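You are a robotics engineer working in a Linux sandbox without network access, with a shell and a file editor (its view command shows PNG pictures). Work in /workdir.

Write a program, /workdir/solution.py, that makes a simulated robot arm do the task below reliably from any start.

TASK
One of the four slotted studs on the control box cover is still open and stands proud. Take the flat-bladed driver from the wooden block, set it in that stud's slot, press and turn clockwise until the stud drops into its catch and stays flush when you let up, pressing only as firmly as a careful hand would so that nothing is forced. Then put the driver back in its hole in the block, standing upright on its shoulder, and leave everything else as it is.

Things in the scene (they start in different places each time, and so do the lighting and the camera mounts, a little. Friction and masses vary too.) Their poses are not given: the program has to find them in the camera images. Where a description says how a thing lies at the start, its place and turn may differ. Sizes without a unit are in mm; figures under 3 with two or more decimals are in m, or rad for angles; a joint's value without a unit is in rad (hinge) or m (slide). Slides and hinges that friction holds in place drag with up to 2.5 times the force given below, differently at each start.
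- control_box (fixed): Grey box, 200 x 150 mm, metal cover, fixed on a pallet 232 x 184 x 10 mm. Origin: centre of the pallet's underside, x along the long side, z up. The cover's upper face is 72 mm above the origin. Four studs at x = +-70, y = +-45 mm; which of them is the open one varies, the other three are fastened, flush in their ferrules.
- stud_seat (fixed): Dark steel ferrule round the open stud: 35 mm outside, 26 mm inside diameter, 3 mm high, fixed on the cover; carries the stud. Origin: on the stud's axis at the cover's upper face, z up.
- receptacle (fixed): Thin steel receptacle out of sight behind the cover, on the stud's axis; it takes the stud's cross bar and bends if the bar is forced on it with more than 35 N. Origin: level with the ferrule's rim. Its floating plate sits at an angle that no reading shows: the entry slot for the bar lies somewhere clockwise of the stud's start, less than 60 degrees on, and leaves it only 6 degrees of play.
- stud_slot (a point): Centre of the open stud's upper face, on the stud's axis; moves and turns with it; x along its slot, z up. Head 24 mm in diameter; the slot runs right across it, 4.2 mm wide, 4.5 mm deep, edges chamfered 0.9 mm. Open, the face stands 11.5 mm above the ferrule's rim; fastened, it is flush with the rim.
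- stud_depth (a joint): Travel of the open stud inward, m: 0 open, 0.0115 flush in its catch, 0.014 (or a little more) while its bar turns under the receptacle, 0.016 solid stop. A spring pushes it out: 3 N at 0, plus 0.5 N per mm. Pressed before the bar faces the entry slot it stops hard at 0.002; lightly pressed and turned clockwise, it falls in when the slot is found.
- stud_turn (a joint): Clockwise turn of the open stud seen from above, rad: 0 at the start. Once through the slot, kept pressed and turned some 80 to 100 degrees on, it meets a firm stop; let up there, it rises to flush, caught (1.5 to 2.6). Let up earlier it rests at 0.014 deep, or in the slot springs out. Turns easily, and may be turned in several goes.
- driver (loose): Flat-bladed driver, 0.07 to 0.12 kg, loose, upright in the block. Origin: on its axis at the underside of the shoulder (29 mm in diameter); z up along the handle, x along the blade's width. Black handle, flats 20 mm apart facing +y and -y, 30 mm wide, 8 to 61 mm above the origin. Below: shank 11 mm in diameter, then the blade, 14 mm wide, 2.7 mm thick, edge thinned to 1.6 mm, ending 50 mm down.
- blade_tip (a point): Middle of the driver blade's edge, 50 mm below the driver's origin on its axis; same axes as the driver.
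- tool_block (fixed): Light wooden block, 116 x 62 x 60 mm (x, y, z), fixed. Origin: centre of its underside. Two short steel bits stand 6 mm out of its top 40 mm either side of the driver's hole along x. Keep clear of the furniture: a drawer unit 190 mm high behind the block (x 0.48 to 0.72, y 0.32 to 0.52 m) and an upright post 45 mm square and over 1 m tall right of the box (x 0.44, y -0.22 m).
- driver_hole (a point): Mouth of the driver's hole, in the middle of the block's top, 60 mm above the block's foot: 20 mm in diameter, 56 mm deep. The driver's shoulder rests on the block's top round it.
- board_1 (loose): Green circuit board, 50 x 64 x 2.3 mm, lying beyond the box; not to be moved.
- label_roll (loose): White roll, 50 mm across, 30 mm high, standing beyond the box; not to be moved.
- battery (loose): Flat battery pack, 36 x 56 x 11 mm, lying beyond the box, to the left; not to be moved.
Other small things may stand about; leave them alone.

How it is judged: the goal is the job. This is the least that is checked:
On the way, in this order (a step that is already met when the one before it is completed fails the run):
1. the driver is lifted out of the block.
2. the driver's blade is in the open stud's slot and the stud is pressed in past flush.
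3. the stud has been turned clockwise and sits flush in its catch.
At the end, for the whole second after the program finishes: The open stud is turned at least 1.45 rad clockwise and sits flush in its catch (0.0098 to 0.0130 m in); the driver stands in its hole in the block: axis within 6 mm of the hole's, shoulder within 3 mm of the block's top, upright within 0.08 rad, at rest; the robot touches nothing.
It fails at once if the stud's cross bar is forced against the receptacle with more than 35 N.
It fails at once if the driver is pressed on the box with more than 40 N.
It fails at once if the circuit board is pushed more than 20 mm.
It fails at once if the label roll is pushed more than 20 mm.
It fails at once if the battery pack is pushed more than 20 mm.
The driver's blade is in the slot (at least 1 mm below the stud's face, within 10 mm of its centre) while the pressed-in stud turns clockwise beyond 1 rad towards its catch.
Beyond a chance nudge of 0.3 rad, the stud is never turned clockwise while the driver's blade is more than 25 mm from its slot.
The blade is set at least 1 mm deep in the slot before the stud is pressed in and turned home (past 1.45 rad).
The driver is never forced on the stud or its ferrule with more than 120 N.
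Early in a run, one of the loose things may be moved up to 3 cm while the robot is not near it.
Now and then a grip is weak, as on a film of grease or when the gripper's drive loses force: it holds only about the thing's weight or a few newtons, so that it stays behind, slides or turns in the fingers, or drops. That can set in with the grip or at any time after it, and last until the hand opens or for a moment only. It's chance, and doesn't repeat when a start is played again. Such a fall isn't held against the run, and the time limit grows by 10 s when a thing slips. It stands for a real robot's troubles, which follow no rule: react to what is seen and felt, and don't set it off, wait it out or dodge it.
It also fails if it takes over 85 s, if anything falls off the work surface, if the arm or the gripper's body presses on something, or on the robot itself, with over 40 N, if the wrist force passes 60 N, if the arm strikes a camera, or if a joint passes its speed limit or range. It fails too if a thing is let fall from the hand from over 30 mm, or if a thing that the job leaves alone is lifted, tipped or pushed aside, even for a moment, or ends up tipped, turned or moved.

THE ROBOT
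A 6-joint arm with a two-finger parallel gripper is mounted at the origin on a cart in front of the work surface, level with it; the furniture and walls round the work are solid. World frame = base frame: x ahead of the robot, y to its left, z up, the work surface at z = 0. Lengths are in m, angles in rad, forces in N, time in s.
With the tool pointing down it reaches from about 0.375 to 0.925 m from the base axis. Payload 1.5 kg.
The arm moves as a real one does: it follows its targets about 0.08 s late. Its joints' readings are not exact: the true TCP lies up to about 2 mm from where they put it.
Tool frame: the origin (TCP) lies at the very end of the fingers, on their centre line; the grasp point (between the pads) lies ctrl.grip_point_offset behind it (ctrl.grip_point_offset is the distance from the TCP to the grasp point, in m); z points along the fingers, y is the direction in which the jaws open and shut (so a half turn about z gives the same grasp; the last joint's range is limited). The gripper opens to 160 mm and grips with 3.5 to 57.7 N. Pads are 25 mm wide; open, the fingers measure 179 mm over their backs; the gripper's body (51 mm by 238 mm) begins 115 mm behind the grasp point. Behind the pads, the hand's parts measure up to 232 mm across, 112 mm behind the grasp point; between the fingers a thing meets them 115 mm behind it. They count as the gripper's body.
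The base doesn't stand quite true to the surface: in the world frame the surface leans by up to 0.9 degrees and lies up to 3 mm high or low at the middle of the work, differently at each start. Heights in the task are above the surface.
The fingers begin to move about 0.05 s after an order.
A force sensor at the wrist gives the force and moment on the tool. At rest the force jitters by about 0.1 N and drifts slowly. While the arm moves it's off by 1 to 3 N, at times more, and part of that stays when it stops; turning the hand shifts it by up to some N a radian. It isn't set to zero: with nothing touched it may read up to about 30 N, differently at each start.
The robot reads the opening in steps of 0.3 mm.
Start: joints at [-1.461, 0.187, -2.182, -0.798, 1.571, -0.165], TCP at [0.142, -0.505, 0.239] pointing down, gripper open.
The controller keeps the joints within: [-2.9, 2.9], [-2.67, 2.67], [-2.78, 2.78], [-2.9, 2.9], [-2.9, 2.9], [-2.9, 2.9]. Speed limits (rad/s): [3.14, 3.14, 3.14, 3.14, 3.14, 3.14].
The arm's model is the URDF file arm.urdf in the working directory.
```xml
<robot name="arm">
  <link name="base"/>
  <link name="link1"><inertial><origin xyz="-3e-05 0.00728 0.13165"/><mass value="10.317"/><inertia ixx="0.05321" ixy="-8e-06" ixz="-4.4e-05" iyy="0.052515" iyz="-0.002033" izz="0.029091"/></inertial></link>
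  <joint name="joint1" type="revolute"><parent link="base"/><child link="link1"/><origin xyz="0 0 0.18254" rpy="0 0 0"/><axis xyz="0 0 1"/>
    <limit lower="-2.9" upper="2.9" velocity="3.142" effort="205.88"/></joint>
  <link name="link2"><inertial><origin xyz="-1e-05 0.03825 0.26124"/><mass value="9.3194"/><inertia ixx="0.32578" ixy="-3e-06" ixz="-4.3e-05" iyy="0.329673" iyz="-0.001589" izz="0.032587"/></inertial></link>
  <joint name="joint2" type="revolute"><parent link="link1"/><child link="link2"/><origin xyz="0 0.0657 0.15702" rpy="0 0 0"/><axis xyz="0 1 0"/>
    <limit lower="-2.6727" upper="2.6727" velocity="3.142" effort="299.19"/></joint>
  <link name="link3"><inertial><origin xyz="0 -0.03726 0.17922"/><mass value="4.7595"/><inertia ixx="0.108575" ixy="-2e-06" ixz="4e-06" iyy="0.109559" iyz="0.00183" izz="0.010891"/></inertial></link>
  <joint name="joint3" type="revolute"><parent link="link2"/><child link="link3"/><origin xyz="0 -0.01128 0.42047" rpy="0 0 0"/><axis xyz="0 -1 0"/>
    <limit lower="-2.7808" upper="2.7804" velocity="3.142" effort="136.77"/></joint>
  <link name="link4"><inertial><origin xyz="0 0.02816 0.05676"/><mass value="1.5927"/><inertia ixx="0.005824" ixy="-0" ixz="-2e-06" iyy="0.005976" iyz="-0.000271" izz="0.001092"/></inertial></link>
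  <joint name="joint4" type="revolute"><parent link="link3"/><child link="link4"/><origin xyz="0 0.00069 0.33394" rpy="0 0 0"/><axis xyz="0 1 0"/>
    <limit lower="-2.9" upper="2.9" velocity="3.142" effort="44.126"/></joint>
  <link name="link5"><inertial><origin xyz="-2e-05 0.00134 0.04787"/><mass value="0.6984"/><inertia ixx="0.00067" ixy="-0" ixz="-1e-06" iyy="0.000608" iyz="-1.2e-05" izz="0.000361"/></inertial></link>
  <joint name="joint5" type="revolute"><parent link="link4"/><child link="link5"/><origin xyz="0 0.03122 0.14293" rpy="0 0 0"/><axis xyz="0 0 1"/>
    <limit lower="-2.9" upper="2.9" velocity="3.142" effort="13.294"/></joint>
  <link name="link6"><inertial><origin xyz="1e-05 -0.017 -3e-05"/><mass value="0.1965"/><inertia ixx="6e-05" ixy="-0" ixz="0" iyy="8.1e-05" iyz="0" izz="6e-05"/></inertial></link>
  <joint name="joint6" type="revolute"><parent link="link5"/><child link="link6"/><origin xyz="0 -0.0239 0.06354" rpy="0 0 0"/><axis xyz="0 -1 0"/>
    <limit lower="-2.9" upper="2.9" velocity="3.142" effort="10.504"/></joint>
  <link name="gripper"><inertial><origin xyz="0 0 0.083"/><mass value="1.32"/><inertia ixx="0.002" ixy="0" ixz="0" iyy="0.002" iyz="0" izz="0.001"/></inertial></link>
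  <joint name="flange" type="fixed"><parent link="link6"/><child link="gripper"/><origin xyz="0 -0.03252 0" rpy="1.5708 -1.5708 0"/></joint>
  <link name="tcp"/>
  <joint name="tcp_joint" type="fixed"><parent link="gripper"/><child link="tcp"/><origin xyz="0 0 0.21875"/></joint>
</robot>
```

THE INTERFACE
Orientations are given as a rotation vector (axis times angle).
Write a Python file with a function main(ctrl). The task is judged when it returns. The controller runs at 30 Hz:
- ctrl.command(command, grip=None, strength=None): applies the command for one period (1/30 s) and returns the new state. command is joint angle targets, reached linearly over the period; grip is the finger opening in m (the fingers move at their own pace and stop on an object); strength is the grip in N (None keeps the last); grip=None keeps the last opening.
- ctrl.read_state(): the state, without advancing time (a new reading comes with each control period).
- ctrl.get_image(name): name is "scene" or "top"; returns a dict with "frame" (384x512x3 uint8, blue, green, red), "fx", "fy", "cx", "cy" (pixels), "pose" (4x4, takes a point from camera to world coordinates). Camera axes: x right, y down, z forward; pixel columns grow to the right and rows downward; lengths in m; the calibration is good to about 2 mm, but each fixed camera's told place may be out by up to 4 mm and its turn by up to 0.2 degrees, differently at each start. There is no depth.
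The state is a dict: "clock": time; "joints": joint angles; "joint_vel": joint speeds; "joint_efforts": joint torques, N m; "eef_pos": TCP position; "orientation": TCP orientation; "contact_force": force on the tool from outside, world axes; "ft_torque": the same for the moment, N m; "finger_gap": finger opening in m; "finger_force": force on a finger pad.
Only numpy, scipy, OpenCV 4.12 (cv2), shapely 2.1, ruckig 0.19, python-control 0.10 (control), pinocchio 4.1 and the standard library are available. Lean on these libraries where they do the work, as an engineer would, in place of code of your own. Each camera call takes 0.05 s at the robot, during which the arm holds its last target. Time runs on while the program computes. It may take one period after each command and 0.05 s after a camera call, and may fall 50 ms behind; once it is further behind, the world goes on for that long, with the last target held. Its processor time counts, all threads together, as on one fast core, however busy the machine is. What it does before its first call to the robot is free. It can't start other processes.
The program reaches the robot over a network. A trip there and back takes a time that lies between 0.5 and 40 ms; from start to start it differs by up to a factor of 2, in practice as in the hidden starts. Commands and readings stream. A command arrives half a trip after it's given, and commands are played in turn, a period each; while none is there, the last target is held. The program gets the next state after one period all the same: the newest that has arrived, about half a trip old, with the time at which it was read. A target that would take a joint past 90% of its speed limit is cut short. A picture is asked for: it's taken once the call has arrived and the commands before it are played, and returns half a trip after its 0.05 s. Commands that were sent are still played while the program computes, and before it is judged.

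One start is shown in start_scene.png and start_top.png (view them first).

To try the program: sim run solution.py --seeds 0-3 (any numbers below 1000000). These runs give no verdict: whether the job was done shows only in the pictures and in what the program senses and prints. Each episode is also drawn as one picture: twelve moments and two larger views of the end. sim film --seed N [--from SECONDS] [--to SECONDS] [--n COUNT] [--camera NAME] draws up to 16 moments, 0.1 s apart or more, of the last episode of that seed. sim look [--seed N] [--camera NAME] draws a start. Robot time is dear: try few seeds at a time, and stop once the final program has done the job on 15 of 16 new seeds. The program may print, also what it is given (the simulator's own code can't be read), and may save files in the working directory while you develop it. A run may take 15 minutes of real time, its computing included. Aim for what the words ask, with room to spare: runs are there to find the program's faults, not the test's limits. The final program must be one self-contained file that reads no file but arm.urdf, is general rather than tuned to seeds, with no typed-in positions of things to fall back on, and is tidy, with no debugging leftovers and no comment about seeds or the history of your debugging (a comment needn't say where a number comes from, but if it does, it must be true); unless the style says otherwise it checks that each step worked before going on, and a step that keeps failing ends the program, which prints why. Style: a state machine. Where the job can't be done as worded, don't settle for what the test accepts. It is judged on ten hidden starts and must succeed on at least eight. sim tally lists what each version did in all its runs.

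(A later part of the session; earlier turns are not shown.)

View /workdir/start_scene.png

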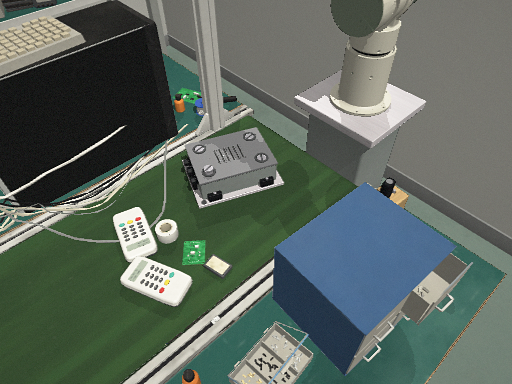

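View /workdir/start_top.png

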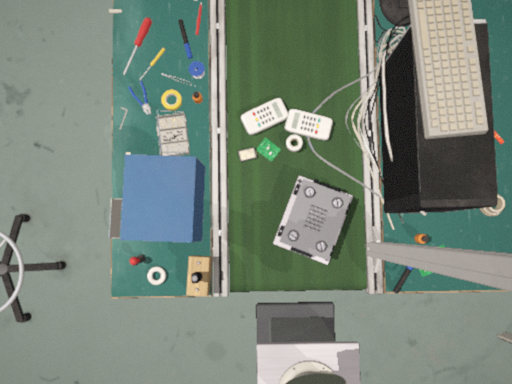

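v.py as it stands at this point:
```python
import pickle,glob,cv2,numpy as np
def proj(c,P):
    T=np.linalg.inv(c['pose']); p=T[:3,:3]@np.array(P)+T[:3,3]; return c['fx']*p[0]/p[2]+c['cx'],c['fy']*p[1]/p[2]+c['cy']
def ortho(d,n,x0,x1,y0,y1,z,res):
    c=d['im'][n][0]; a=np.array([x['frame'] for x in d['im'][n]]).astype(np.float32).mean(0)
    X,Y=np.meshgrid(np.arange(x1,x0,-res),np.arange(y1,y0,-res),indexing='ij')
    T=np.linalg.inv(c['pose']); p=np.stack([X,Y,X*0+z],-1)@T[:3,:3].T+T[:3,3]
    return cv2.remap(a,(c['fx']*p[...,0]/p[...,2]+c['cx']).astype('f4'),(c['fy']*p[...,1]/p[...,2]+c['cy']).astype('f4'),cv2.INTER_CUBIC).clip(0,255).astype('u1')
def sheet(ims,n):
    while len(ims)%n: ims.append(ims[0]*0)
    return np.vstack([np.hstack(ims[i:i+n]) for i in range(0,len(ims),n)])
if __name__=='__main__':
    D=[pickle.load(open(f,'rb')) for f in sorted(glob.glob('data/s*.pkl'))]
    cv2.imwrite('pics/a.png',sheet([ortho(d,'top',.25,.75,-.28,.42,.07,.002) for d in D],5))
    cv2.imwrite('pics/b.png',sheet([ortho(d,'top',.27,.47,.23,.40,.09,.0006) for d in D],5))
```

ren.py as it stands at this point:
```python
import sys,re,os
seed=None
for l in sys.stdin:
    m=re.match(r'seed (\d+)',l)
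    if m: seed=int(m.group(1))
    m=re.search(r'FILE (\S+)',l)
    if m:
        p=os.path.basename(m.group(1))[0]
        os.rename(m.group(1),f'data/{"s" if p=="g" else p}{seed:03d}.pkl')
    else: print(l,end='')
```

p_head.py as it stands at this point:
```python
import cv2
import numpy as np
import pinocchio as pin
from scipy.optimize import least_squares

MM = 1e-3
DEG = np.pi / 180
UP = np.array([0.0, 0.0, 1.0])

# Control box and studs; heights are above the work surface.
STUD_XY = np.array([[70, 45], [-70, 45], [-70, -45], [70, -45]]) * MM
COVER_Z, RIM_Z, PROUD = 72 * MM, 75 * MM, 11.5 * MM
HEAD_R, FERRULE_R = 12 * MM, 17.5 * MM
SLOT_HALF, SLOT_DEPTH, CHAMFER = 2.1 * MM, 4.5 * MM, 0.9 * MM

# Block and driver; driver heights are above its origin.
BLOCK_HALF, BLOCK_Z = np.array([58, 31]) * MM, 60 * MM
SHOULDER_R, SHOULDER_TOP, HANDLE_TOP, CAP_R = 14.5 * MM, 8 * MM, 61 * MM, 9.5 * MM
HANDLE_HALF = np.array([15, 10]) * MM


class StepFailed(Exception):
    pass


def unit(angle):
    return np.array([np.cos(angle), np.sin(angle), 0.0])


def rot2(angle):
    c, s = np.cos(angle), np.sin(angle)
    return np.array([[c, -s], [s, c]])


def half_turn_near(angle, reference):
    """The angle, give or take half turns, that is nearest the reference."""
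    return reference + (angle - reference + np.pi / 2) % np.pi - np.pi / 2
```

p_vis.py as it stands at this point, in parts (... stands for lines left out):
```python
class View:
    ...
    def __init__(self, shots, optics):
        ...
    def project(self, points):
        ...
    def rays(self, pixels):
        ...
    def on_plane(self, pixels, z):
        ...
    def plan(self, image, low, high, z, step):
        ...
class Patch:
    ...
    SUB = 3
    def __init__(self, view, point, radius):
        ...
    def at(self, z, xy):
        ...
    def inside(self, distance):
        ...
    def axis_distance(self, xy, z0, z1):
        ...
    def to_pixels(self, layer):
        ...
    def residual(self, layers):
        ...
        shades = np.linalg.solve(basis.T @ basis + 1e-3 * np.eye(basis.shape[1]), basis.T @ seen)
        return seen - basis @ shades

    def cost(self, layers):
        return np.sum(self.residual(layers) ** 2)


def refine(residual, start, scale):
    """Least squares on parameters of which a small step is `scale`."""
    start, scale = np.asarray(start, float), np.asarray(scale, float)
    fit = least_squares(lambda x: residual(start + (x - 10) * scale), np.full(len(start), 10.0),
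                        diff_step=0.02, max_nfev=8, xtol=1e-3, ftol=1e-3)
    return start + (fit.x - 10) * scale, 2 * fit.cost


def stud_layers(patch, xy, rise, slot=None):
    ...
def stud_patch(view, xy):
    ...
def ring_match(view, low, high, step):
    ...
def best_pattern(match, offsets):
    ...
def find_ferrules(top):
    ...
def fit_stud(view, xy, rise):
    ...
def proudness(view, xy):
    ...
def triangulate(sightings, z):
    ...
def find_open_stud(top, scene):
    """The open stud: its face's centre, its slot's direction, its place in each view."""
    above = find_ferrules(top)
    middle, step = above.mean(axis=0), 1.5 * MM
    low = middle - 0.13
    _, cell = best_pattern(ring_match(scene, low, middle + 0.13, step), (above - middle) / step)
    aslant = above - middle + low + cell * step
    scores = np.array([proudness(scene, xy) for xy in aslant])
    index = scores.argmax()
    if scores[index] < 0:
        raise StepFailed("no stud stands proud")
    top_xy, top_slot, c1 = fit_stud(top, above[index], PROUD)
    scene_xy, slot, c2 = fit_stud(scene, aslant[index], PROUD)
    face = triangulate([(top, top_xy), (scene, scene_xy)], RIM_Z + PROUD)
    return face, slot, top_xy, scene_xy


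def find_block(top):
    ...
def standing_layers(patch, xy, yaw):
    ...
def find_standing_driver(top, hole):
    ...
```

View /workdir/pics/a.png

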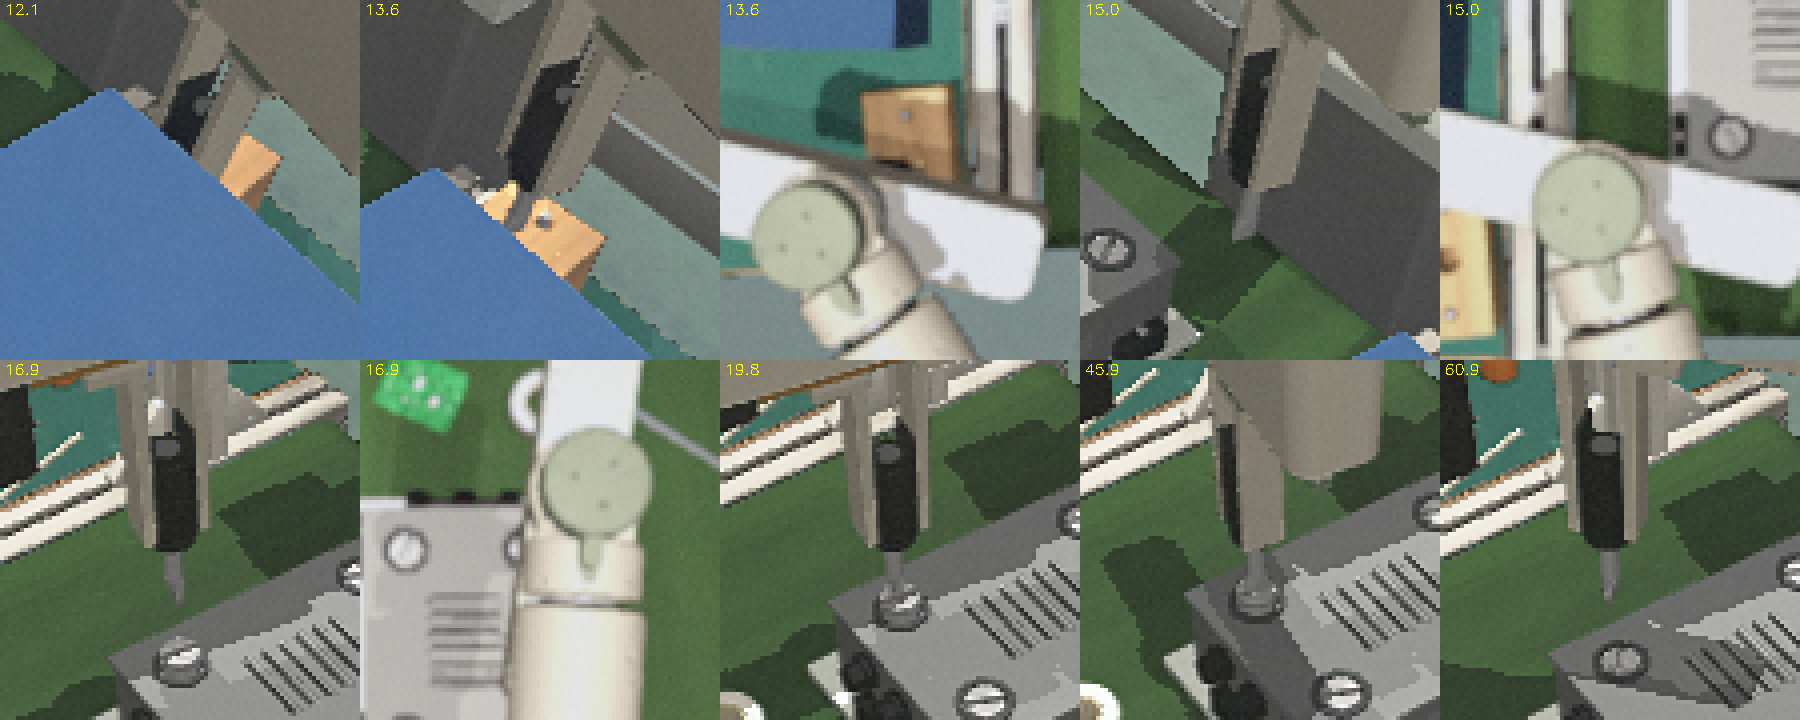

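```bash
cd /workdir; cat > v4.py <<'E'
from v import *
D=[pickle.load(open(f,'rb')) for f in sorted(glob.glob('data/s*.pkl'))]
A=[]
for z in (0.0,0.25):
    o=np.mean([ortho(d,'top',.3,.8,-.4,-.1,z,.0006) for d in D],0).astype('u1')
    P=lambda x,y:(int((-.1-y)/.0006),int((.8-x)/.0006))
    cv2.rectangle(o,P(.4175,-.1975),P(.4625,-.2425),(0,0,255),1)
    for y in(-.25,-.275,-.3):cv2.line(o,P(.8,y),P(.5,y),(0,255,255))
    A.append(o)
cv2.imwrite('pics/a.png',np.hstack(A))
E
python3 v4.py
```

View /workdir/pics/a.png

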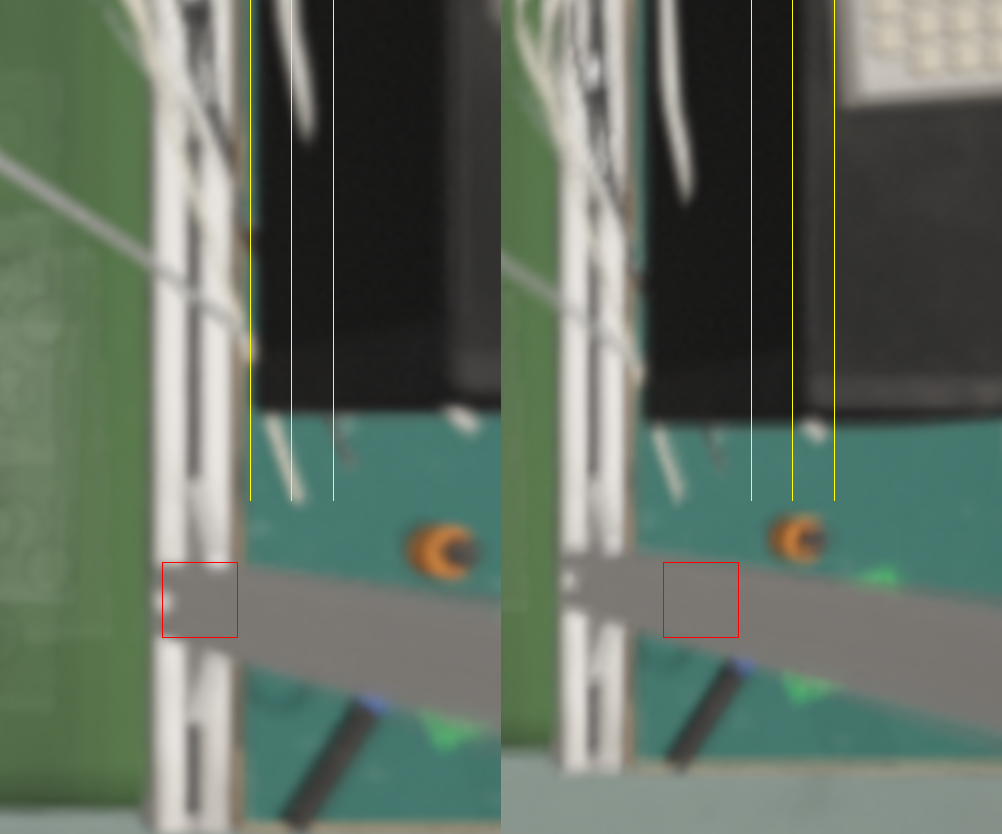

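```bash
cd /workdir; cat > p_head.py <<'E'
"""Fasten the open quarter-turn stud of a control box with a flat-bladed driver.

The cameras find the stud, its slot and the driver to within some millimetres; the rest is
done by touch. The job is a state machine (class Job): every state checks its own result and
returns the next one, and a state that keeps failing ends the program.
"""
from collections import Counter

import cv2
import numpy as np
import pinocchio as pin
from ruckig import InputParameter, Ruckig, Trajectory
from scipy.interpolate import make_interp_spline
from scipy.optimize import least_squares

MM = 1e-3
DEG = np.pi / 180
DT = 1 / 30
UP = np.array([0.0, 0.0, 1.0])

# Control box and studs; heights are above the work surface.
STUD_XY = np.array([[70, 45], [-70, 45], [-70, -45], [70, -45]]) * MM
COVER_Z, RIM_Z, PROUD = 72 * MM, 75 * MM, 11.5 * MM
HEAD_R, FERRULE_R = 12 * MM, 17.5 * MM
SLOT_HALF, SLOT_DEPTH, CHAMFER = 2.1 * MM, 4.5 * MM, 0.9 * MM
UNDER_DEPTH, SOLID_DEPTH = 14 * MM, 16 * MM
SPRING_PRELOAD, SPRING_RATE = 3.0, 0.5 / MM

# Block and driver; the driver's heights are above its origin.
BLOCK_HALF, BLOCK_Z = np.array([58, 31]) * MM, 60 * MM
SHOULDER_R, SHOULDER_TOP, HANDLE_TOP, CAP_R = 14.5 * MM, 8 * MM, 61 * MM, 9 * MM
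HANDLE_HALF, CORNER_R = np.array([15, 10]) * MM, 16 * MM
BLADE_LENGTH, BLADE_HALF = 50 * MM, np.array([7, 1.35]) * MM

# Hand; distances are behind the TCP.
BODY_HALF, BODY_BEHIND, SENSOR_BEHIND = np.array([25.5, 119]) * MM, 123 * MM, 235 * MM
JOINT_LIMITS = np.array([2.9, 2.67, 2.78, 2.9, 2.9, 2.9]) - 0.02

# The part of the work surface that is searched, and the tall furniture beside it: points on
# the outline of the post and on the near face of the computer case.
WORK_LOW, WORK_HIGH = np.array([0.27, -0.3]), np.array([0.9, 0.5])
POST = [(0.44 + x, -0.22 + y) for x in np.linspace(-0.0225, 0.0225, 10) for y in (-0.0225, 0.0225)]
COMPUTER = [(x, -0.255) for x in np.arange(0.55, 0.9, 0.005)]
TALL_FURNITURE = np.array(POST + COMPUTER)


class StepFailed(Exception):
    """A step did not have the result it should."""


class DriverLost(StepFailed):
    """The fingers have closed on nothing."""


def unit(angle):
    return np.array([np.cos(angle), np.sin(angle), 0.0])


def rot2(angle):
    c, s = np.cos(angle), np.sin(angle)
    return np.array([[c, -s], [s, c]])


def half_turn_near(angle, reference):
    """The angle, give or take half turns, that is nearest the reference."""
    return reference + (angle - reference + np.pi / 2) % np.pi - np.pi / 2

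E
python3 - <<'E'
s=open('p_vis.py').read()
s=s.replace('''    top_xy, top_slot, c1 = fit_stud(top, above[index], PROUD)
    scene_xy, slot, c2 =''','''    top_xy, _, _ = fit_stud(top, above[index], PROUD)
    scene_xy, slot, _ =''')
s=s.replace('''

def refine(''','''

def look(ctrl, name, frames=2):
    optics = {"top": (0.65, 0.0), "scene": (0.3, 0.6)}  # blur in pixels, sharpening
    return View([ctrl.get_image(name) for _ in range(frames)], optics[name])


def refine(''')
open('p_vis.py','w').write(s)
E
cat > p_arm.py <<'E'


# ---------------------------------------------------------------- motion and touch

def progress(speed, acceleration):
    """A jerk-limited run from 0 to 1, one value each control period."""
    request, run = InputParameter(1), Trajectory(1)
    request.target_position = [1.0]
    request.max_velocity, request.max_acceleration = [speed], [acceleration]
    request.max_jerk = [min(5 * acceleration, 32 / 0.4 ** 3)]
    Ruckig(1).calculate(request, run)
    times = np.linspace(0, run.duration, int(np.ceil(run.duration / DT)) + 1)[1:]
    return [run.at_time(t)[0][0] for t in times]


def tip_tool(along=0.0):
    """The blade's tip from the TCP, with the finger ends on the driver's shoulder."""
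    return pin.SE3(np.eye(3), np.array([along, 0.0, SHOULDER_TOP + BLADE_LENGTH]))


class Arm:
    """Steers a working point (the TCP or the blade's tip) by its place and its yaw."""

    def __init__(self, ctrl):
        self.ctrl = ctrl
        self.model = pin.buildModelFromUrdf("arm.urdf")
        self.data = self.model.createData()
        self.frame = self.model.getFrameId("tcp")
        self.state = ctrl.read_state()
        self.joints = np.array(self.state["joints"])
        self.grip = self.strength = None
        self.holding = False
        self.tool = pin.SE3.Identity()
        tcp = self.measured_tcp()
        self.target = tcp.translation.copy()
        self.yaw = np.arctan2(tcp.rotation[1, 0], tcp.rotation[0, 0])
        self.bias = self.raw_wrench()
        self.sense()

    def measured_tcp(self):
        return pin.SE3(pin.exp3(np.array(self.state["orientation"])), np.array(self.state["eef_pos"]))

    def raw_wrench(self):
        return np.r_[self.state["contact_force"], self.state["ft_torque"]]

    def sense(self):
        """Update the working point's place, the force on it and the twist about its axis."""
        tcp = self.measured_tcp()
        point = tcp * self.tool
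        self.place, self.gap = point.translation.copy(), self.state["finger_gap"]
        force, moment = np.split(self.raw_wrench() - self.bias, 2)
        self.load = np.linalg.norm(force)
        lever = self.place - tcp.translation + SENSOR_BEHIND * tcp.rotation[:, 2]
        if lever[2] < -0.15:
            # Over this lever the moments tell sideways forces far better than the force does.
            force[:2] = (lever[:2] * force[2] + [moment[1], -moment[0]]) / lever[2]
        self.force = force
        self.twist = -(moment - np.cross(lever, force)) @ point.rotation[:, 2]

    def lean(self, place, yaw):
        """The tilt about the blade's edge that keeps the hand's body off the tall furniture."""
        across, along = ((TALL_FURNITURE - place[:2]) @ rot2(yaw)).T
        beside = np.maximum(np.abs(across) - BODY_HALF[0], 0)
        overlap = BODY_HALF[1] + 13 * MM - np.abs(along) - 1.5 * beside
        worst = overlap.argmax()
        tilt = np.clip(overlap[worst] / (BODY_BEHIND + self.tool.translation[2]), 0, 15 * DEG)
        return tilt * np.sign(along[worst])

    def solve(self, place, yaw, joints):
        """Joint angles, near the given ones, that put the working point at place and yaw."""
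        turn = pin.rpy.rpyToMatrix(np.pi + self.lean(place, yaw), 0, yaw)
        goal = pin.SE3(turn, np.asarray(place, float)) * self.tool.inverse()
        for _ in range(40):
            jacobian = pin.computeFrameJacobian(self.model, self.data, joints, self.frame,
                                                pin.LOCAL_WORLD_ALIGNED)
            tcp = pin.updateFramePlacement(self.model, self.data, self.frame)
            error = np.r_[goal.translation - tcp.translation, pin.log3(goal.rotation @ tcp.rotation.T)]
            if np.abs(error).max() < 1e-6:
                return joints
            change = np.linalg.solve(jacobian, error)
            joints = joints + change / max(1, np.abs(change).max() / 0.3)
        raise StepFailed("a pose is out of reach")

    def send(self, joints):
        self.joints = joints
        self.state = self.ctrl.command(joints, grip=self.grip, strength=self.strength)
        self.sense()
        if self.holding and self.gap < 12 * MM:
            self.holding = False
            raise DriverLost("the driver has left the fingers")

    def step(self, velocity=0.0, spin=0.0, give=False):
        """One control period; with `give` the working point yields to sideways force."""
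        if give:
            push = self.force * (1 - UP)
            size = np.linalg.norm(push)
            velocity = velocity + push * np.clip(size - 0.5, 0, 12) / max(size, 0.5) * MM
        self.go(self.target + velocity * DT, self.yaw + spin * DT)

    def go(self, place, yaw):
        joints = self.solve(place, yaw, self.joints)
        if np.any(np.abs(joints) > JOINT_LIMITS) or np.abs(joints - self.joints).max() > 2.7 * DT:
            raise StepFailed("a move is beyond the joints' limits")
        self.target, self.yaw = place, yaw
        self.send(joints)

    def wait(self, seconds, give=False):
        for _ in range(round(seconds / DT)):
            self.step(give=give)

    def tare(self, settle=0.2):
        self.wait(settle)
        readings = []
        for _ in range(4):
            self.step()
            readings.append(self.raw_wrench())
        self.bias = np.mean(readings, axis=0)
        self.sense()

    def use_tool(self, tool):
        """Steer another working point from now on, without moving."""
        pin.framesForwardKinematics(self.model, self.data, self.joints)
        self.target = (self.data.oMf[self.frame] * tool).translation.copy()
        self.tool = tool
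        self.sense()

    def move(self, *places, yaw=None, speed=0.5):
        """A smooth move through the places; it is given up if the hand meets something."""
        points = np.array([self.target, *places])
        knots = np.r_[0, np.cumsum(np.linalg.norm(np.diff(points, axis=0), axis=1) + 1e-6)]
        path = make_interp_spline(knots / knots[-1], points, k=min(2, len(places)))
        start, turn = self.yaw, 0.0 if yaw is None else yaw - self.yaw
        length, angle = knots[-1], abs(turn) + 1e-6
        limit = self.load + 20
        for share in progress(min(speed / length, 1.6 / angle), min(1.2 / length, 5 / angle)):
            self.go(path(share), start + share * turn)
            if self.load > limit:
                self.go(self.place, self.yaw)
                raise StepFailed("the hand met something on its way")

    def touch(self, direction, distance, speed, force, give=False):
        """Advance until pushed back with `force`; the place of the touch, or None."""
        end = self.target @ direction + distance
        while self.target @ direction < end:
            self.step(direction * speed, give=give)
            if -self.force @ direction > force:
                self.target = self.target + direction * ((self.place - self.target) @ direction)
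                return self.place
        return None
E
cat > p_job.py <<'E'


# ---------------------------------------------------------------- the job

OPEN_GAP, CAGE_GAP, GRIP_FORCE = 52 * MM, 22 * MM, 40.0
CARRY_Z = 140 * MM  # of the tip: clear of the box even if the driver hangs low in the fingers
LOOKOUT = np.array([0.32, 0.0, 0.28])
PAST_POST = np.array([[0.18, -0.27, 0.28], [0.29, -0.15, 0.28]])
MAX_FAILURES = 3


class Job:
    def __init__(self, ctrl):
        self.ctrl, self.arm = ctrl, Arm(ctrl)
        self.park = self.arm.target.copy(), self.arm.yaw
        self.face = self.slot = None       # the open stud's face when proud; its slot's direction
        self.seen_above = self.seen_aslant = None  # where each camera puts the stud
        self.felt = False                  # whether `face` has been confirmed by touch
        self.rest = 0.0                    # how deep the stud rests when let up
        self.turned = 0.0                  # turn of the hand since the bar passed the receptacle
        self.fastened = False
        self.hole_seen = None              # the hole's mouth as the top camera puts it
        self.seat = None                   # the tip's place with the driver in the block
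        self.driver = None                 # place and yaw at which to take the driver
        self.misses = 0

    def run(self):
        recovery = {
            self.survey: self.survey, self.find_driver: self.find_driver,
            self.grasp: self.let_go, self.lift: self.let_go,
            self.insert: self.insert, self.seek_entry: self.let_up, self.press: self.let_up,
            self.turn: self.let_up, self.let_up: self.withdraw, self.withdraw: self.regrip,
            self.stow: self.stow, self.inspect: self.inspect,
        }
        failures = Counter()
        state = self.survey
        while state is not None:
            print(f"{self.arm.state['clock']:5.1f} s  {state.__name__}")
            try:
                state = state()
            except StepFailed as why:
                print(f"         {state.__name__} failed: {why}")
                failures[state] += 1
                if failures[state] > MAX_FAILURES:
                    print(f"Giving up: {state.__name__} keeps failing ({why}).")
                    return
                lost = isinstance(why, DriverLost)
                state = self.find_driver if lost else recovery.get(state, self.stow)
        print("Done: the stud is flush and the driver stands in its block.")

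    # ---- helpers

    def depth(self):
        """How far the stud is pressed in, given that the blade is on the floor of its slot."""
        return self.face[2] - SLOT_DEPTH - self.arm.place[2]

    def camera_error(self):
        """What to add to a place seen by the top camera, going by the stud."""
        return self.face[:2] - self.seen_above

    def rise_to(self, z):
        if self.arm.target[2] < z:
            self.arm.move(np.r_[self.arm.target[:2], z], speed=0.25)

    def slot_yaw(self):
        """The hand's yaw along the slot that leaves the wrist most room to turn clockwise."""
        wrist = self.arm.solve(self.face, self.arm.yaw, self.arm.joints)[5]
        furthest = self.arm.yaw + wrist + JOINT_LIMITS[5] - 3 * DEG
        return half_turn_near(self.slot, furthest - np.pi / 2)

    def close_on_driver(self):
        """Set the finger ends on the driver's shoulder and grip the flats."""
        arm = self.arm
        if arm.touch(-UP, 60 * MM, 14 * MM, 4.0, give=True) is None:
            raise StepFailed("the fingers did not meet the driver's shoulder")
        arm.grip, arm.strength = 0.0, GRIP_FORCE
        for _ in range(14):
            arm.step(UP * np.clip(arm.force[2] - 2, -3, 8) * 0.5 * MM, give=True)
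        if abs(arm.gap - 2 * HANDLE_HALF[1]) > 1.2 * MM:
            raise StepFailed(f"the fingers are {arm.gap / MM:.1f} mm apart, not on the flats")
        arm.holding = True

    def feel_head(self, direction, reach):
        """Touch the side of the stud's head; how far beyond its expected place that was."""
        self.arm.tare(0.3)
        touch = self.arm.touch(direction, 20 * MM, 10 * MM, 0.6)
        if touch is None:
            raise StepFailed("the blade did not meet the side of the stud")
        return (touch - self.face) @ direction + reach

    # ---- states

    def survey(self):
        self.arm.wait(0.2)
        self.first_top, self.first_scene = look(self.ctrl, "top"), look(self.ctrl, "scene")
        self.face, self.slot, self.seen_above, self.seen_aslant = find_open_stud(
            self.first_top, self.first_scene)
        print(f"         open stud at {self.face.round(4)}, slot at {self.slot / DEG:.0f} deg")
        self.hole_seen, yaw, _ = find_standing_driver(self.first_top, find_block(self.first_top)[0])
        self.driver = self.hole_seen + self.camera_error(), yaw
        self.arm.grip, self.arm.strength = OPEN_GAP, 10.0
        self.arm.move(*PAST_POST, LOOKOUT, np.r_[self.driver[0], 0.17], yaw=yaw, speed=0.55)
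        return self.grasp

    def find_driver(self):
        arm = self.arm
        arm.use_tool(pin.SE3.Identity())
        arm.grip, arm.strength = OPEN_GAP, 10.0
        self.rise_to(0.2)
        arm.move(LOOKOUT, yaw=0.0)
        arm.wait(0.2)
        look(self.ctrl, "scene")
        xy, yaw, misfit = find_standing_driver(look(self.ctrl, "top"), self.hole_seen)
        print("         standing", xy - self.hole_seen, yaw / DEG, misfit)
        if misfit > 0.35 or np.linalg.norm(xy - self.hole_seen) > 8 * MM:
            raise StepFailed("the driver is not in its block")
        self.driver = xy + self.camera_error(), yaw
        arm.move(np.r_[self.driver[0], 0.17], yaw=yaw)
        return self.grasp

    def grasp(self):
        """Close loosely round the handle, turn it square to the drawer unit, then grip it."""
        arm = self.arm
        xy, yaw = self.driver
        arm.move(np.r_[xy, BLOCK_Z + HANDLE_TOP + 10 * MM], yaw=yaw)
        arm.tare(0.1)
        if arm.touch(-UP, HANDLE_TOP - 16 * MM, 60 * MM, 6.0) is not None:
            raise StepFailed("a finger landed on something")
        arm.tare(0.15)
        for gap in np.linspace(OPEN_GAP, CAGE_GAP, 18):
            arm.grip = gap
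            arm.step(give=True)
        arm.wait(0.2, give=True)
        if arm.gap > CAGE_GAP + 2 * MM:
            raise StepFailed(f"the handle holds the fingers {arm.gap / MM:.1f} mm apart")
        for _ in range(int(abs(arm.yaw) / (60 * DEG * DT))):
            arm.step(spin=-np.sign(arm.yaw) * 60 * DEG, give=True)
        self.close_on_driver()
        arm.use_tool(tip_tool())
        self.seat = arm.place.copy()
        return self.lift

    def let_go(self):
        self.arm.holding = False
        self.arm.grip = OPEN_GAP
        self.arm.wait(0.4)
        return self.find_driver

    def lift(self):
        self.arm.move(self.arm.target + UP * 20 * MM, np.r_[self.arm.target[:2], CARRY_Z], speed=0.15)
        if self.fastened:
            return self.stow
        return self.locate if self.rest == 0 else self.insert

    def locate(self):
        """Feel for the stud: its face, then its side twice with the blade's flat, once with its end."""
        arm = self.arm
        yaw = self.slot_yaw()
        crossed = yaw - np.pi / 2
        arm.move(np.r_[self.face[:2], CARRY_Z], yaw=crossed)
        arm.tare()
        look(self.ctrl, "scene", 1)
        early = arm.touch(-UP, CARRY_Z - self.face[2] - 7 * MM, 28 * MM, 2.5)
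        touch = early if early is not None else arm.touch(-UP, 16 * MM, 12 * MM, 2.0)
        if touch is None:
            raise StepFailed("the blade did not meet the stud's face")
        print("         face", (touch[2] - self.face[2]) / MM)
        if touch[2] > self.face[2] + 9 * MM:
            raise StepFailed("the driver has slid down in the fingers")
        self.face[2] = touch[2]

        # Work on the side away from the post, going round the head with the blade's flat to it.
        first = min((crossed + np.pi / 2, crossed - np.pi / 2), key=lambda a: -np.sin(a) - np.sin(a + np.pi / 2))
        flat, end, slack = HEAD_R + BLADE_HALF[1] - 0.2 * MM, HEAD_R + BLADE_HALF[0], 9 * MM
        over, low = UP * 4 * MM, -UP * 6.5 * MM
        out = unit(first)
        arm.move(self.face + over)
        arm.move(self.face + over + out * (flat + slack))
        arm.move(self.face + low + out * (flat + slack))
        shift = self.feel_head(-out, flat)
        self.face = self.face - out * shift
        between, side = unit(first + np.pi / 4), unit(first + np.pi / 2)
        arm.move(self.face + low + out * (flat + 5 * MM))
        arm.move(self.face + low + between * (flat + slack), self.face + low + side * (flat + slack), yaw=yaw)
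        shift2 = self.feel_head(-side, flat)
        self.face = self.face - side * shift2
        arm.move(self.face + low + side * (flat + 5 * MM))
        arm.move(self.face + low + side * (flat + 3 * MM) + out * (end + 5 * MM), self.face + low + out * (end + slack))
        along = self.feel_head(-out, end) * (out @ unit(yaw))
        print("         shifts", shift / MM, shift2 / MM, along / MM, self.face, self.camera_error() / MM)
        arm.move(self.face + low + out * (end + slack))
        arm.move(self.face + over + out * (end + slack))
        if abs(along) > 9 * MM:
            raise StepFailed("the driver has turned in the fingers")
        arm.use_tool(tip_tool(arm.tool.translation[0] + along))
        self.seat[0] += along
        return self.insert

    def insert(self):
        """Lower the blade to the floor of the slot, trying a little beside it after a miss."""
        arm = self.arm
        aside, askew = [(0, 0), (0, 12 * DEG), (0, -12 * DEG), (1.5 * MM, 0), (-1.5 * MM, 0)][self.misses % 5]
        yaw = self.slot_yaw()
        above = self.face + unit(yaw + np.pi / 2) * aside + UP * 3 * MM
        self.rise_to(above[2])
        arm.move(above, yaw=yaw + askew)
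        arm.tare(0.3)
        touch = arm.touch(-UP, self.rest + SLOT_DEPTH + 6 * MM, 8 * MM, 2.6, give=True)
        print("         insert depth", self.depth() / MM)
        if touch is None or self.depth() < self.rest - 1.5 * MM:
            self.misses += 1
            raise StepFailed("the blade did not go into the slot")
        return self.seek_entry if self.rest == 0 else self.press

    def seek_entry(self):
        """Turn lightly pressed until the stud gives way."""
        arm = self.arm
        pressure = 7.5
        arm.touch(-UP, 4 * MM, 5 * MM, pressure - 1.5, give=True)
        start, forces = arm.yaw, []
        while start - arm.yaw < 85 * DEG:
            forces.append(arm.force[2])
            fell = len(forces) > 12 and np.median(forces[-12:-4]) - forces[-1] > 1.8
            if fell or self.depth() > 3.2 * MM or arm.twist > 0.2:
                print("         entry", (start - arm.yaw) / DEG, fell, self.depth() / MM, arm.twist)
                return self.press
            arm.step(UP * np.clip(forces[-1] - pressure, -5, 5) * 0.5 * MM, -16 * DEG, give=True)
        raise StepFailed("the stud found no entry slot")

    def press(self):
        """Press the stud down to its solid stop and come back a little."""
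        arm = self.arm
        for _ in range(4):
            arm.step(spin=12 * DEG, give=True)
        start = self.depth()
        while arm.force[2] < SPRING_PRELOAD + SPRING_RATE * max(self.depth(), 4 * MM) + 4:
            if self.depth() > SOLID_DEPTH + 4 * MM:
                raise StepFailed("the stud's solid stop was not felt")
            free = start + 1 * MM < self.depth() < UNDER_DEPTH - 0.5 * MM
            arm.step(-UP * (11 * MM if free else 3.5 * MM), give=True)
        depth = self.depth()
        print("         pressed", depth / MM, arm.force, arm.twist)
        if depth < 3.5 * MM:
            return self.seek_entry
        if depth < UNDER_DEPTH + 0.5 * MM:
            raise StepFailed(f"the stud sticks {depth / MM:.1f} mm in")
        arm.target = np.r_[arm.target[:2], arm.place[2] + 0.7 * MM]
        return self.turn

    def turn(self):
        """Turn clockwise, pressed in, until the twist rises at the firm stop."""
        arm = self.arm
        start, twists = arm.yaw, []
        while arm.joints[5] < JOINT_LIMITS[5] - 2 * DEG:
            twists.append(arm.twist)
            steady = start - arm.yaw > 22 * DEG
            limit = np.median(twists[-20:-6]) + 0.045 if steady else 0.2
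            if arm.twist > limit:
                break
            if self.turned > 135 * DEG:
                raise StepFailed("the stud met no stop")
            spin = 32 * DEG if self.turned < 65 * DEG else 16 * DEG
            self.turned += spin * DT
            arm.step(spin=-spin, give=True)
        print("         turned", self.turned / DEG, arm.twist, twists[0], arm.joints[5])
        return self.let_up

    def let_up(self):
        """Ease off; the height at which the spring stops pushing tells where the stud rests."""
        arm = self.arm
        for _ in range(6):
            arm.step(spin=20 * DEG, give=True)
        self.slot = arm.yaw + 3 * DEG
        while arm.force[2] > 2.0 and self.depth() > -SLOT_DEPTH:
            arm.step(UP * 7 * MM, give=True)
        depth = self.depth()
        print(f"         the stud rests {depth / MM:.1f} mm in")
        self.fastened = abs(depth - PROUD) < 1.3 * MM
        self.rest = depth if depth > 4 * MM else 0.0
        if self.rest == 0:
            self.turned = 0.0
        return self.withdraw

    def withdraw(self):
        """Lift the blade out and feel sideways whether it has come along."""
        arm = self.arm
        clear = self.face[2] - min(self.rest, PROUD) + 5 * MM
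        while arm.target[2] < clear:
            arm.step(UP * 25 * MM, give=True)
        arm.tare(0.15)
        here = arm.target
        if arm.touch(unit(arm.yaw + np.pi / 2), 3.5 * MM, 12 * MM, 1.0) is not None:
            arm.move(here)
            raise StepFailed("the driver stays behind in the slot")
        return self.stow if self.fastened else self.insert

    def regrip(self):
        """Take hold again of the driver where it stands."""
        arm = self.arm
        arm.touch(-UP, 40 * MM, 20 * MM, 5.0, give=True)
        arm.holding = False
        arm.grip = CAGE_GAP + 4 * MM
        arm.wait(0.3)
        self.close_on_driver()
        return self.withdraw

    def stow(self):
        """Lower the driver into its hole until the shoulder rests on the block."""
        arm = self.arm
        self.rise_to(CARRY_Z)
        across = np.clip(self.hole_seen[1] + self.camera_error()[1] - self.seat[1], -3 * MM, 3 * MM)
        arm.move(np.r_[self.seat[0], self.seat[1] + across, CARRY_Z - 20 * MM], yaw=half_turn_near(0, arm.yaw) * 0)
        arm.tare()
        look(self.ctrl, "scene", 1)
        mouth = self.seat[2] + BLADE_LENGTH
        for z, speed in ((mouth + 3 * MM, 35), (mouth - 4 * MM, 15), (self.seat[2] + 5 * MM, 35), (self.seat[2] - 8 * MM, 12)):
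            touch = arm.touch(-UP, arm.target[2] - z, speed * MM, 4.0, give=True)
            if touch is not None:
                break
        print("         stowed", across / MM, (arm.place - self.seat) / MM)
        if touch is None or touch[2] > mouth - 5 * MM:
            raise StepFailed("the driver did not go into its hole")
        return self.release

    def release(self):
        arm = self.arm
        arm.wait(0.2, give=True)
        arm.holding = False
        arm.use_tool(pin.SE3.Identity())
        self.driver = arm.place[:2].copy(), arm.yaw
        for gap in np.linspace(arm.gap, OPEN_GAP, 12):
            arm.grip = gap
            arm.step()
        self.rise_to(BLOCK_Z + HANDLE_TOP + 20 * MM)
        return self.inspect if self.fastened else self.grasp

    def inspect(self):
        """Stand back and look whether the driver stands in its block and the stud is flush."""
        self.arm.move(LOOKOUT, yaw=0.0)
        self.arm.wait(0.2)
        xy, _, misfit = find_standing_driver(look(self.ctrl, "top"), self.hole_seen)
        proud = proudness(look(self.ctrl, "scene"), self.seen_aslant)
        print("         final", (xy - self.hole_seen) / MM, misfit, proud)
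        if misfit > 0.35 or np.linalg.norm(xy - self.hole_seen) > 6 * MM:
            raise StepFailed("the driver does not stand in its hole")
        if proud > 0:
            raise StepFailed("the stud still stands proud")
        return None


def main(ctrl):
    Job(ctrl).run()
E
cat > mk.sh <<'E'
cat p_head.py p_vis.py p_arm.py p_job.py > solution.py; cat solution.py p_log.py > dev.py
E
sh mk.sh
cat > tk.py <<'E'
from solution import *
import shapely
class C:
    def __init__(s):
        s.m=pin.buildModelFromUrdf('arm.urdf');s.d=s.m.createData();s.q=np.array([-1.4612,0.1871,-2.1897,-0.7919,1.5709,-0.1652]);s.L=[]
    def read_state(s):
        pin.framesForwardKinematics(s.m,s.d,s.q);M=s.d.oMf[s.m.getFrameId('tcp')].copy();s.L.append((s.q,M))
        return dict(clock=0,joints=s.q,eef_pos=M.translation,orientation=pin.log3(M.rotation),contact_force=np.zeros(3),ft_torque=np.zeros(3),finger_gap=.02,finger_force=0)
    def command(s,q,grip=None,strength=None): s.q=q;return s.read_state()
post=shapely.box(.4175,-.2425,.4625,-.1975)
def clr(L):
    return min(shapely.MultiPoint([M.act(np.array([a*.0255,b*.119,-z]))[:2] for a in(-1,1) for b in(-1,1) for z in(.123,.2)]).convex_hull.distance(post) for q,M in L)
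if __name__=='__main__':
  for xy,yaw in(((.42,.38),.7),((.366,.3),-.7),((.39,.33),0)):
    c=C();a=Arm(c);a.move(*PAST_POST,LOOKOUT,np.r_[xy,.17],yaw=yaw,speed=.55)
    Q=np.array([l[0] for l in c.L]);P=np.array([l[1].translation for l in c.L]);print(len(Q)*DT,np.abs(np.diff(Q,axis=0)).max(0)/DT,Q.min(0),clr(c.L),np.hypot(*P[:,:2].T).min(),min(-M.rotation[2,2] for q,M in c.L))
  a.use_tool(tip_tool())
  for xy in((.455,-.103),(.49,-.1),(.46,-.115),(.53,-.12),(.6,-.125),(.42,-.08)):
    c.L=[];a.move(np.r_[xy,.1],yaw=1);a.move(a.target,yaw=-2);Q=np.array([l[0] for l in c.L])
    print(xy,clr(c.L),np.degrees(np.arccos(min(-M.rotation[2,2] for q,M in c.L))),np.abs(np.diff(Q,axis=0)).max(0)/DT);a.move([.39,.33,.14],yaw=0)
E
python3 tk.py
```

```text
2.466666666666667 [1.87046112 1.487901   0.74964112 0.93420275 0.00321889 0.74313837] [-1.4654732  -0.49747223 -2.54158795 -0.98917146  1.57079265 -0.45384836] 0.10975489948482423 0.315102770087102 0.9999005305748366
2.3 [1.8751161  1.4926281  0.75275352 1.24677345 0.00321889 1.50347225] [-1.46543128 -0.49742606 -2.54305407 -1.11440941  1.57079265 -0.22281681] 0.05927576506356177 0.3150752964249366 0.9999005305748366
2.3666666666666667 [1.87119348 1.48878467 0.75011399 1.09628862 0.00321889 1.0942305 ] [-1.46545506 -0.49743542 -2.54171779 -1.06645251  1.57079265 -0.32958078] 0.08678405780036949 0.3150914109608676 0.9999005305748366
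Traceback (most recent call last):
  File "/workdir/tk.py", line 19, in <module>
    c.L=[];a.move(np.r_[xy,.1],yaw=1);a.move(a.target,yaw=-2);Q=np.array([l[0] for l in c.L])
                                      ~~~~~~^^^^^^^^^^^^^^^^^
  File "/workdir/solution.py", line 445, in move
    self.go(path(share), start + share * turn)
    ~~~~~~~^^^^^^^^^^^^^^^^^^^^^^^^^^^^^^^^^^^
  File "/workdir/solution.py", line 412, in go
    raise StepFailed("a move is beyond the joints' limits")
solution.StepFailed: a move is beyond the joints' limits
```

```bash
cd /workdir; python3 - <<'E'
s=open('p_arm.py').read()
s=s.replace('''        length, angle = knots[-1], abs(turn) + 1e-6
''','''        leans = [self.lean(path(share), start + share * turn) for share in np.linspace(0, 1, 21)]
        length, angle = knots[-1], abs(turn) + 60 * np.abs(np.diff(leans)).max() + 1e-6
''')
open('p_arm.py','w').write(s)
s=open('p_job.py').read()
s=s.replace('yaw=half_turn_near(0, arm.yaw) * 0','yaw=0.0')
open('p_job.py','w').write(s)
E
sh mk.sh; python3 tk.py && sim run dev.py --seeds 0-2 | python3 ren.py
```

```text
2.466666666666667 [1.87046112 1.487901   0.74964112 0.93420275 0.00321889 0.74313837] [-1.4654732  -0.49747223 -2.54158795 -0.98917146  1.57079265 -0.45384836] 0.10975489948482423 0.315102770087102 0.9999005305748366
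2.3 [1.8751161  1.4926281  0.75275352 1.24677345 0.00321889 1.50347225] [-1.46543128 -0.49742606 -2.54305407 -1.11440941  1.57079265 -0.22281681] 0.05927576506356177 0.3150752964249366 0.9999005305748366
2.3666666666666667 [1.87119348 1.48878467 0.75011399 1.09628862 0.00321889 1.0942305 ] [-1.46545506 -0.49743542 -2.54171779 -1.06645251  1.57079265 -0.32958078] 0.08678405780036949 0.3150914109608676 0.9999005305748366
Traceback (most recent call last):
  File "/workdir/tk.py", line 19, in <module>
    c.L=[];a.move(np.r_[xy,.1],yaw=1);a.move(a.target,yaw=-2);Q=np.array([l[0] for l in c.L])
                                      ~~~~~~^^^^^^^^^^^^^^^^^
  File "/workdir/solution.py", line 446, in move
    self.go(path(share), start + share * turn)
    ~~~~~~~^^^^^^^^^^^^^^^^^^^^^^^^^^^^^^^^^^^
  File "/workdir/solution.py", line 412, in go
    raise StepFailed("a move is beyond the joints' limits")
solution.StepFailed: a move is beyond the joints' limits
```

```bash
cd /workdir; python3 - <<'E'
s=open('p_arm.py').read()
s=s.replace("- 1.5 * beside","- beside ** 2 / (22 * MM)")
s=s.replace('''        self.go(self.target + velocity * DT, self.yaw + spin * DT)
''','''        swing = abs(self.lean(self.target, self.yaw + spin * DT) - self.lean(self.target, self.yaw))
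        self.go(self.target + velocity * DT, self.yaw + spin * DT / max(1, swing / (7 * DEG * DT)))
''')
s=s.replace("60 * np.abs(np.diff(leans)).max()","40 * np.abs(np.diff(leans)).max()")
open('p_arm.py','w').write(s)
s=open('p_job.py').read()
s=s.replace('''            spin = 32 * DEG if self.turned < 65 * DEG else 16 * DEG
            self.turned += spin * DT
            arm.step(spin=-spin, give=True)
''','''            arm.step(spin=-32 * DEG if self.turned < 65 * DEG else -16 * DEG, give=True)
            self.turned = before + start - arm.yaw
''').replace("start, twists = arm.yaw, []","start, before, twists = arm.yaw, self.turned, []")
open('p_job.py','w').write(s)
E
sh mk.sh; python3 tk.py && sim run dev.py --seeds 0-2 | python3 ren.py
```

```text
2.466666666666667 [1.87046112 1.487901   0.74964112 0.93420275 0.00321889 0.74313837] [-1.4654732  -0.49747223 -2.54158795 -0.98917146  1.57079265 -0.45384836] 0.10975489948482423 0.315102770087102 0.9999005305748366
2.3 [1.8751161  1.4926281  0.75275352 1.24677345 0.00321889 1.50347225] [-1.46543128 -0.49742606 -2.54305407 -1.11440941  1.57079265 -0.22281681] 0.05927576506356177 0.3150752964249366 0.9999005305748366
2.3666666666666667 [1.87119348 1.48878467 0.75011399 1.09628862 0.00321889 1.0942305 ] [-1.46545506 -0.49743542 -2.54171779 -1.06645251  1.57079265 -0.32958078] 0.08678405780036949 0.3150914109608676 0.9999005305748366
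(0.455, -0.103) 0.014209608160086928 13.125777173332883 [1.15537416 0.28807278 0.59305948 1.32499721 0.54346415 2.29132756]
(0.49, -0.1) 0.013681466331554645 10.878790319710873 [1.08338185 0.30176553 0.49661221 0.93634812 0.57801485 2.18918563]
(0.46, -0.115) 0.009783332304654167 15.000000243759796 [1.00795019 0.32764042 0.54794324 1.03490491 0.43421157 1.97528053]
(0.53, -0.12) 0.014178392182081891 10.389203878306745 [1.06480041 0.35949314 0.71402871 1.25069155 0.68484636 2.11882628]
(0.6, -0.125) 0.033823820118250046 1.4867697041234087 [0.99807268 0.42833189 0.62302229 0.29611799 0.23919742 1.9852905 ]
(0.42, -0.08) 0.012844736724102133 5.563386070396019 [1.19733271 0.24152625 0.59926602 1.28212832 0.67079672 2.38812828]
seed 0: stopped at 85.00 s: out of time (85.0 s, 0.23 s of it while the program computed)
  peaks (forces smoothed over 0.04 s; joint_speed as a share of its limit): {'wrist_N': 15.02, 'joint_speed': 0.59}
  printed:
      0.0 s  survey
             open stud at [ 0.7058 -0.0868  0.0877], slot at 18 deg
      3.1 s  grasp
      7.5 s  lift
      8.7 s  locate
             face -2.8890216300346547
             shifts -1.0626151201724945 -0.7666274412278691 -0.7788195458838693 [ 0.70655313 -0.08573219  0.08478466] [-2.80445081  2.14999342]
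     22.6 s  insert
             insert depth 0.00809669018138337
     24.7 s  seek_entry
             entry 63.46666666666673 True 2.344284431347654 0.15792760535174982
     29.3 s  press
             pressed 16.238838002596623 [-3.68774519  0.93998857 15.30761201] 0.13229526015885873
     32.1 s  turn
             turned 10.66666666666666 0.24022561455267002 0.13229526015885873 0.7069236550537045
     32.4 s  let_up
             the stud rests -0.1 mm in
     35.0 s  withdraw
     35.9 s  insert
             insert depth 0.0010716898730667168
     40.0 s  seek_entry
             seek_entry failed: the stud found no entry slot
     46.0 s  let_up
             the stud rests -0.1 mm in
     46.9 s  withdraw
     47.8 s  insert
             insert depth 0.0034495306120568836
     49.8 s  seek_entry
             seek_entry failed: the stud found no entry slot
     55.8 s  let_up
             the stud rests -0.2 mm in
     56.7 s  withdraw
     57.6 s  insert
             insert depth 0.008787029287943282
     59.6 s  seek_entry
             entry 20.800000000000086 True 2.172238110849961 0.10022079657027337
     61.6 s  press
             pressed 16.247212596816038 [-3.40885614  0.57326709 15.15342683] 0.07595769602377664
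     64.3 s  turn
             turned 11.733333333333327 0.20971567591140974 0.07595769602377664 0.716013117332143
     64.7 s  let_up
             the stud rests 3.8 mm in
     66.8 s  withdraw
     67.9 s  insert
             insert depth 0.009862185124637213
     71.9 s  seek_entry
             seek_entry failed: the stud found no entry slot
     78.0 s  let_up
             the stud rests -0.1 mm in
     78.8 s  withdraw
     79.7 s  insert
             insert depth 0.012537971936246728
     81.7 s  seek_entry
seed 1: ran (48.27 s, 0.22 s of it while the program computed)
  peaks (forces smoothed over 0.04 s; joint_speed as a share of its limit): {'wrist_N': 16.29, 'joint_speed': 0.59}
  printed:
      0.0 s  survey
             open stud at [0.4682 0.0652 0.0855], slot at -13 deg
      3.0 s  grasp
      7.6 s  lift
      8.8 s  locate
             face 0.37700285834334213
             shifts 0.8846755916922313 1.0711681291277024 -4.160414457649517 [0.46705847 0.0643559  0.08583949] [ 2.03415935 -2.66476187]
     22.6 s  insert
             insert depth -0.07977676540589507
     24.6 s  seek_entry
             entry 45.33333333333347 True 2.0471191871794248 0.1359095278639256
     28.1 s  press
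             pressed 16.121259786665995 [-4.08641036  0.4366366  15.50773908] 0.10643136007225013
     30.5 s  turn
             turned 100.80000000000089 0.3476626174278188 0.10643136007225013 2.7039008839649523
     34.8 s  let_up
             the stud rests 11.1 mm in
     35.7 s  withdraw
     36.7 s  stow
             stowed -0.5417629042636651 [ 0.21574445 -0.40790013 -0.03728457]
     43.7 s  release
     45.1 s  inspect
             final [-2.12871665  1.99062245] 0.10288032444228237 -0.6947914835811208
    Done: the stud is flush and the driver stands in its block.
seed 2: ran (47.48 s, 0.2 s of it while the program computed)
  peaks (forces smoothed over 0.04 s; joint_speed as a share of its limit): {'wrist_N': 15.92, 'joint_speed': 0.77}
  printed:
      0.0 s  survey
             open stud at [0.5222 0.0529 0.0848], slot at -29 deg
      3.0 s  grasp
      7.6 s  lift
      8.8 s  locate
             face -2.0113664234803763
             shifts 1.6131129461522726 3.2238773670477183 -5.184317035193355 [0.51918293 0.0509056  0.08277668] [-3.42930768  0.75023406]
     23.6 s  insert
             insert depth -0.15743507593697637
     25.7 s  seek_entry
             entry 20.266666666667017 True 1.9071546304275377 0.03126258235855073
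     27.6 s  press
             pressed 1.9686176694889561 [-1.74530715  0.02550457  9.56409102] 0.003411101801837031
     27.9 s  seek_entry
             entry 6.4000000000001105 True 1.843647340573018 0.031671605792669436
     28.3 s  press
             pressed 1.987716055456931 [-2.19376054 -0.12488567 10.49748065] -0.0019828588563463256
     28.7 s  seek_entry
             entry 6.4000000000001105 True 1.8505549760735596 0.02526838451863336
     29.1 s  press
             pressed 1.9737755139016127 [-1.73869985  0.25929632  9.92293469] 0.010577440595806151
     29.4 s  seek_entry
             entry 6.4000000000001105 True 1.8518915308434747 0.02442080273779838
     29.9 s  press
             pressed 2.034351385494959 [-2.1926144   0.35910573 10.3938078 ] 0.013470915645301448
     30.2 s  seek_entry
             entry 6.400000000000022 True 1.8805363156166737 0.0251406926500658
     30.7 s  press
             pressed 16.083897809575518 [-4.06975731  0.31643791 15.33527345] -0.004063251767859049
     33.1 s  turn
             turned 12.800000000000068 0.2002392939102216 -0.004063251767859049 -1.8061608910889233
     33.5 s  let_up
             the stud rests 4.1 mm in
     35.5 s  withdraw
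     36.4 s  insert
             insert depth -0.10401086584460595
             insert failed: the blade did not go into the slot
     38.7 s  insert
             insert depth -0.12590409301396766
             insert failed: the blade did not go into the slot
     41.3 s  insert
             insert depth -4.40519523855662
             insert failed: the blade did not go into the slot
     43.5 s  insert
             insert depth -0.06265565247864924
             insert failed: the blade did not go into the slot
    Giving up: insert keeps failing (the blade did not go into the slot).
seed 0 drawn, picture: /workdir/pics/film_24_0.png
seed 1 drawn, picture: /workdir/pics/film_24_1.png
seed 2 drawn, picture: /workdir/pics/film_24_2.png
3 run
```

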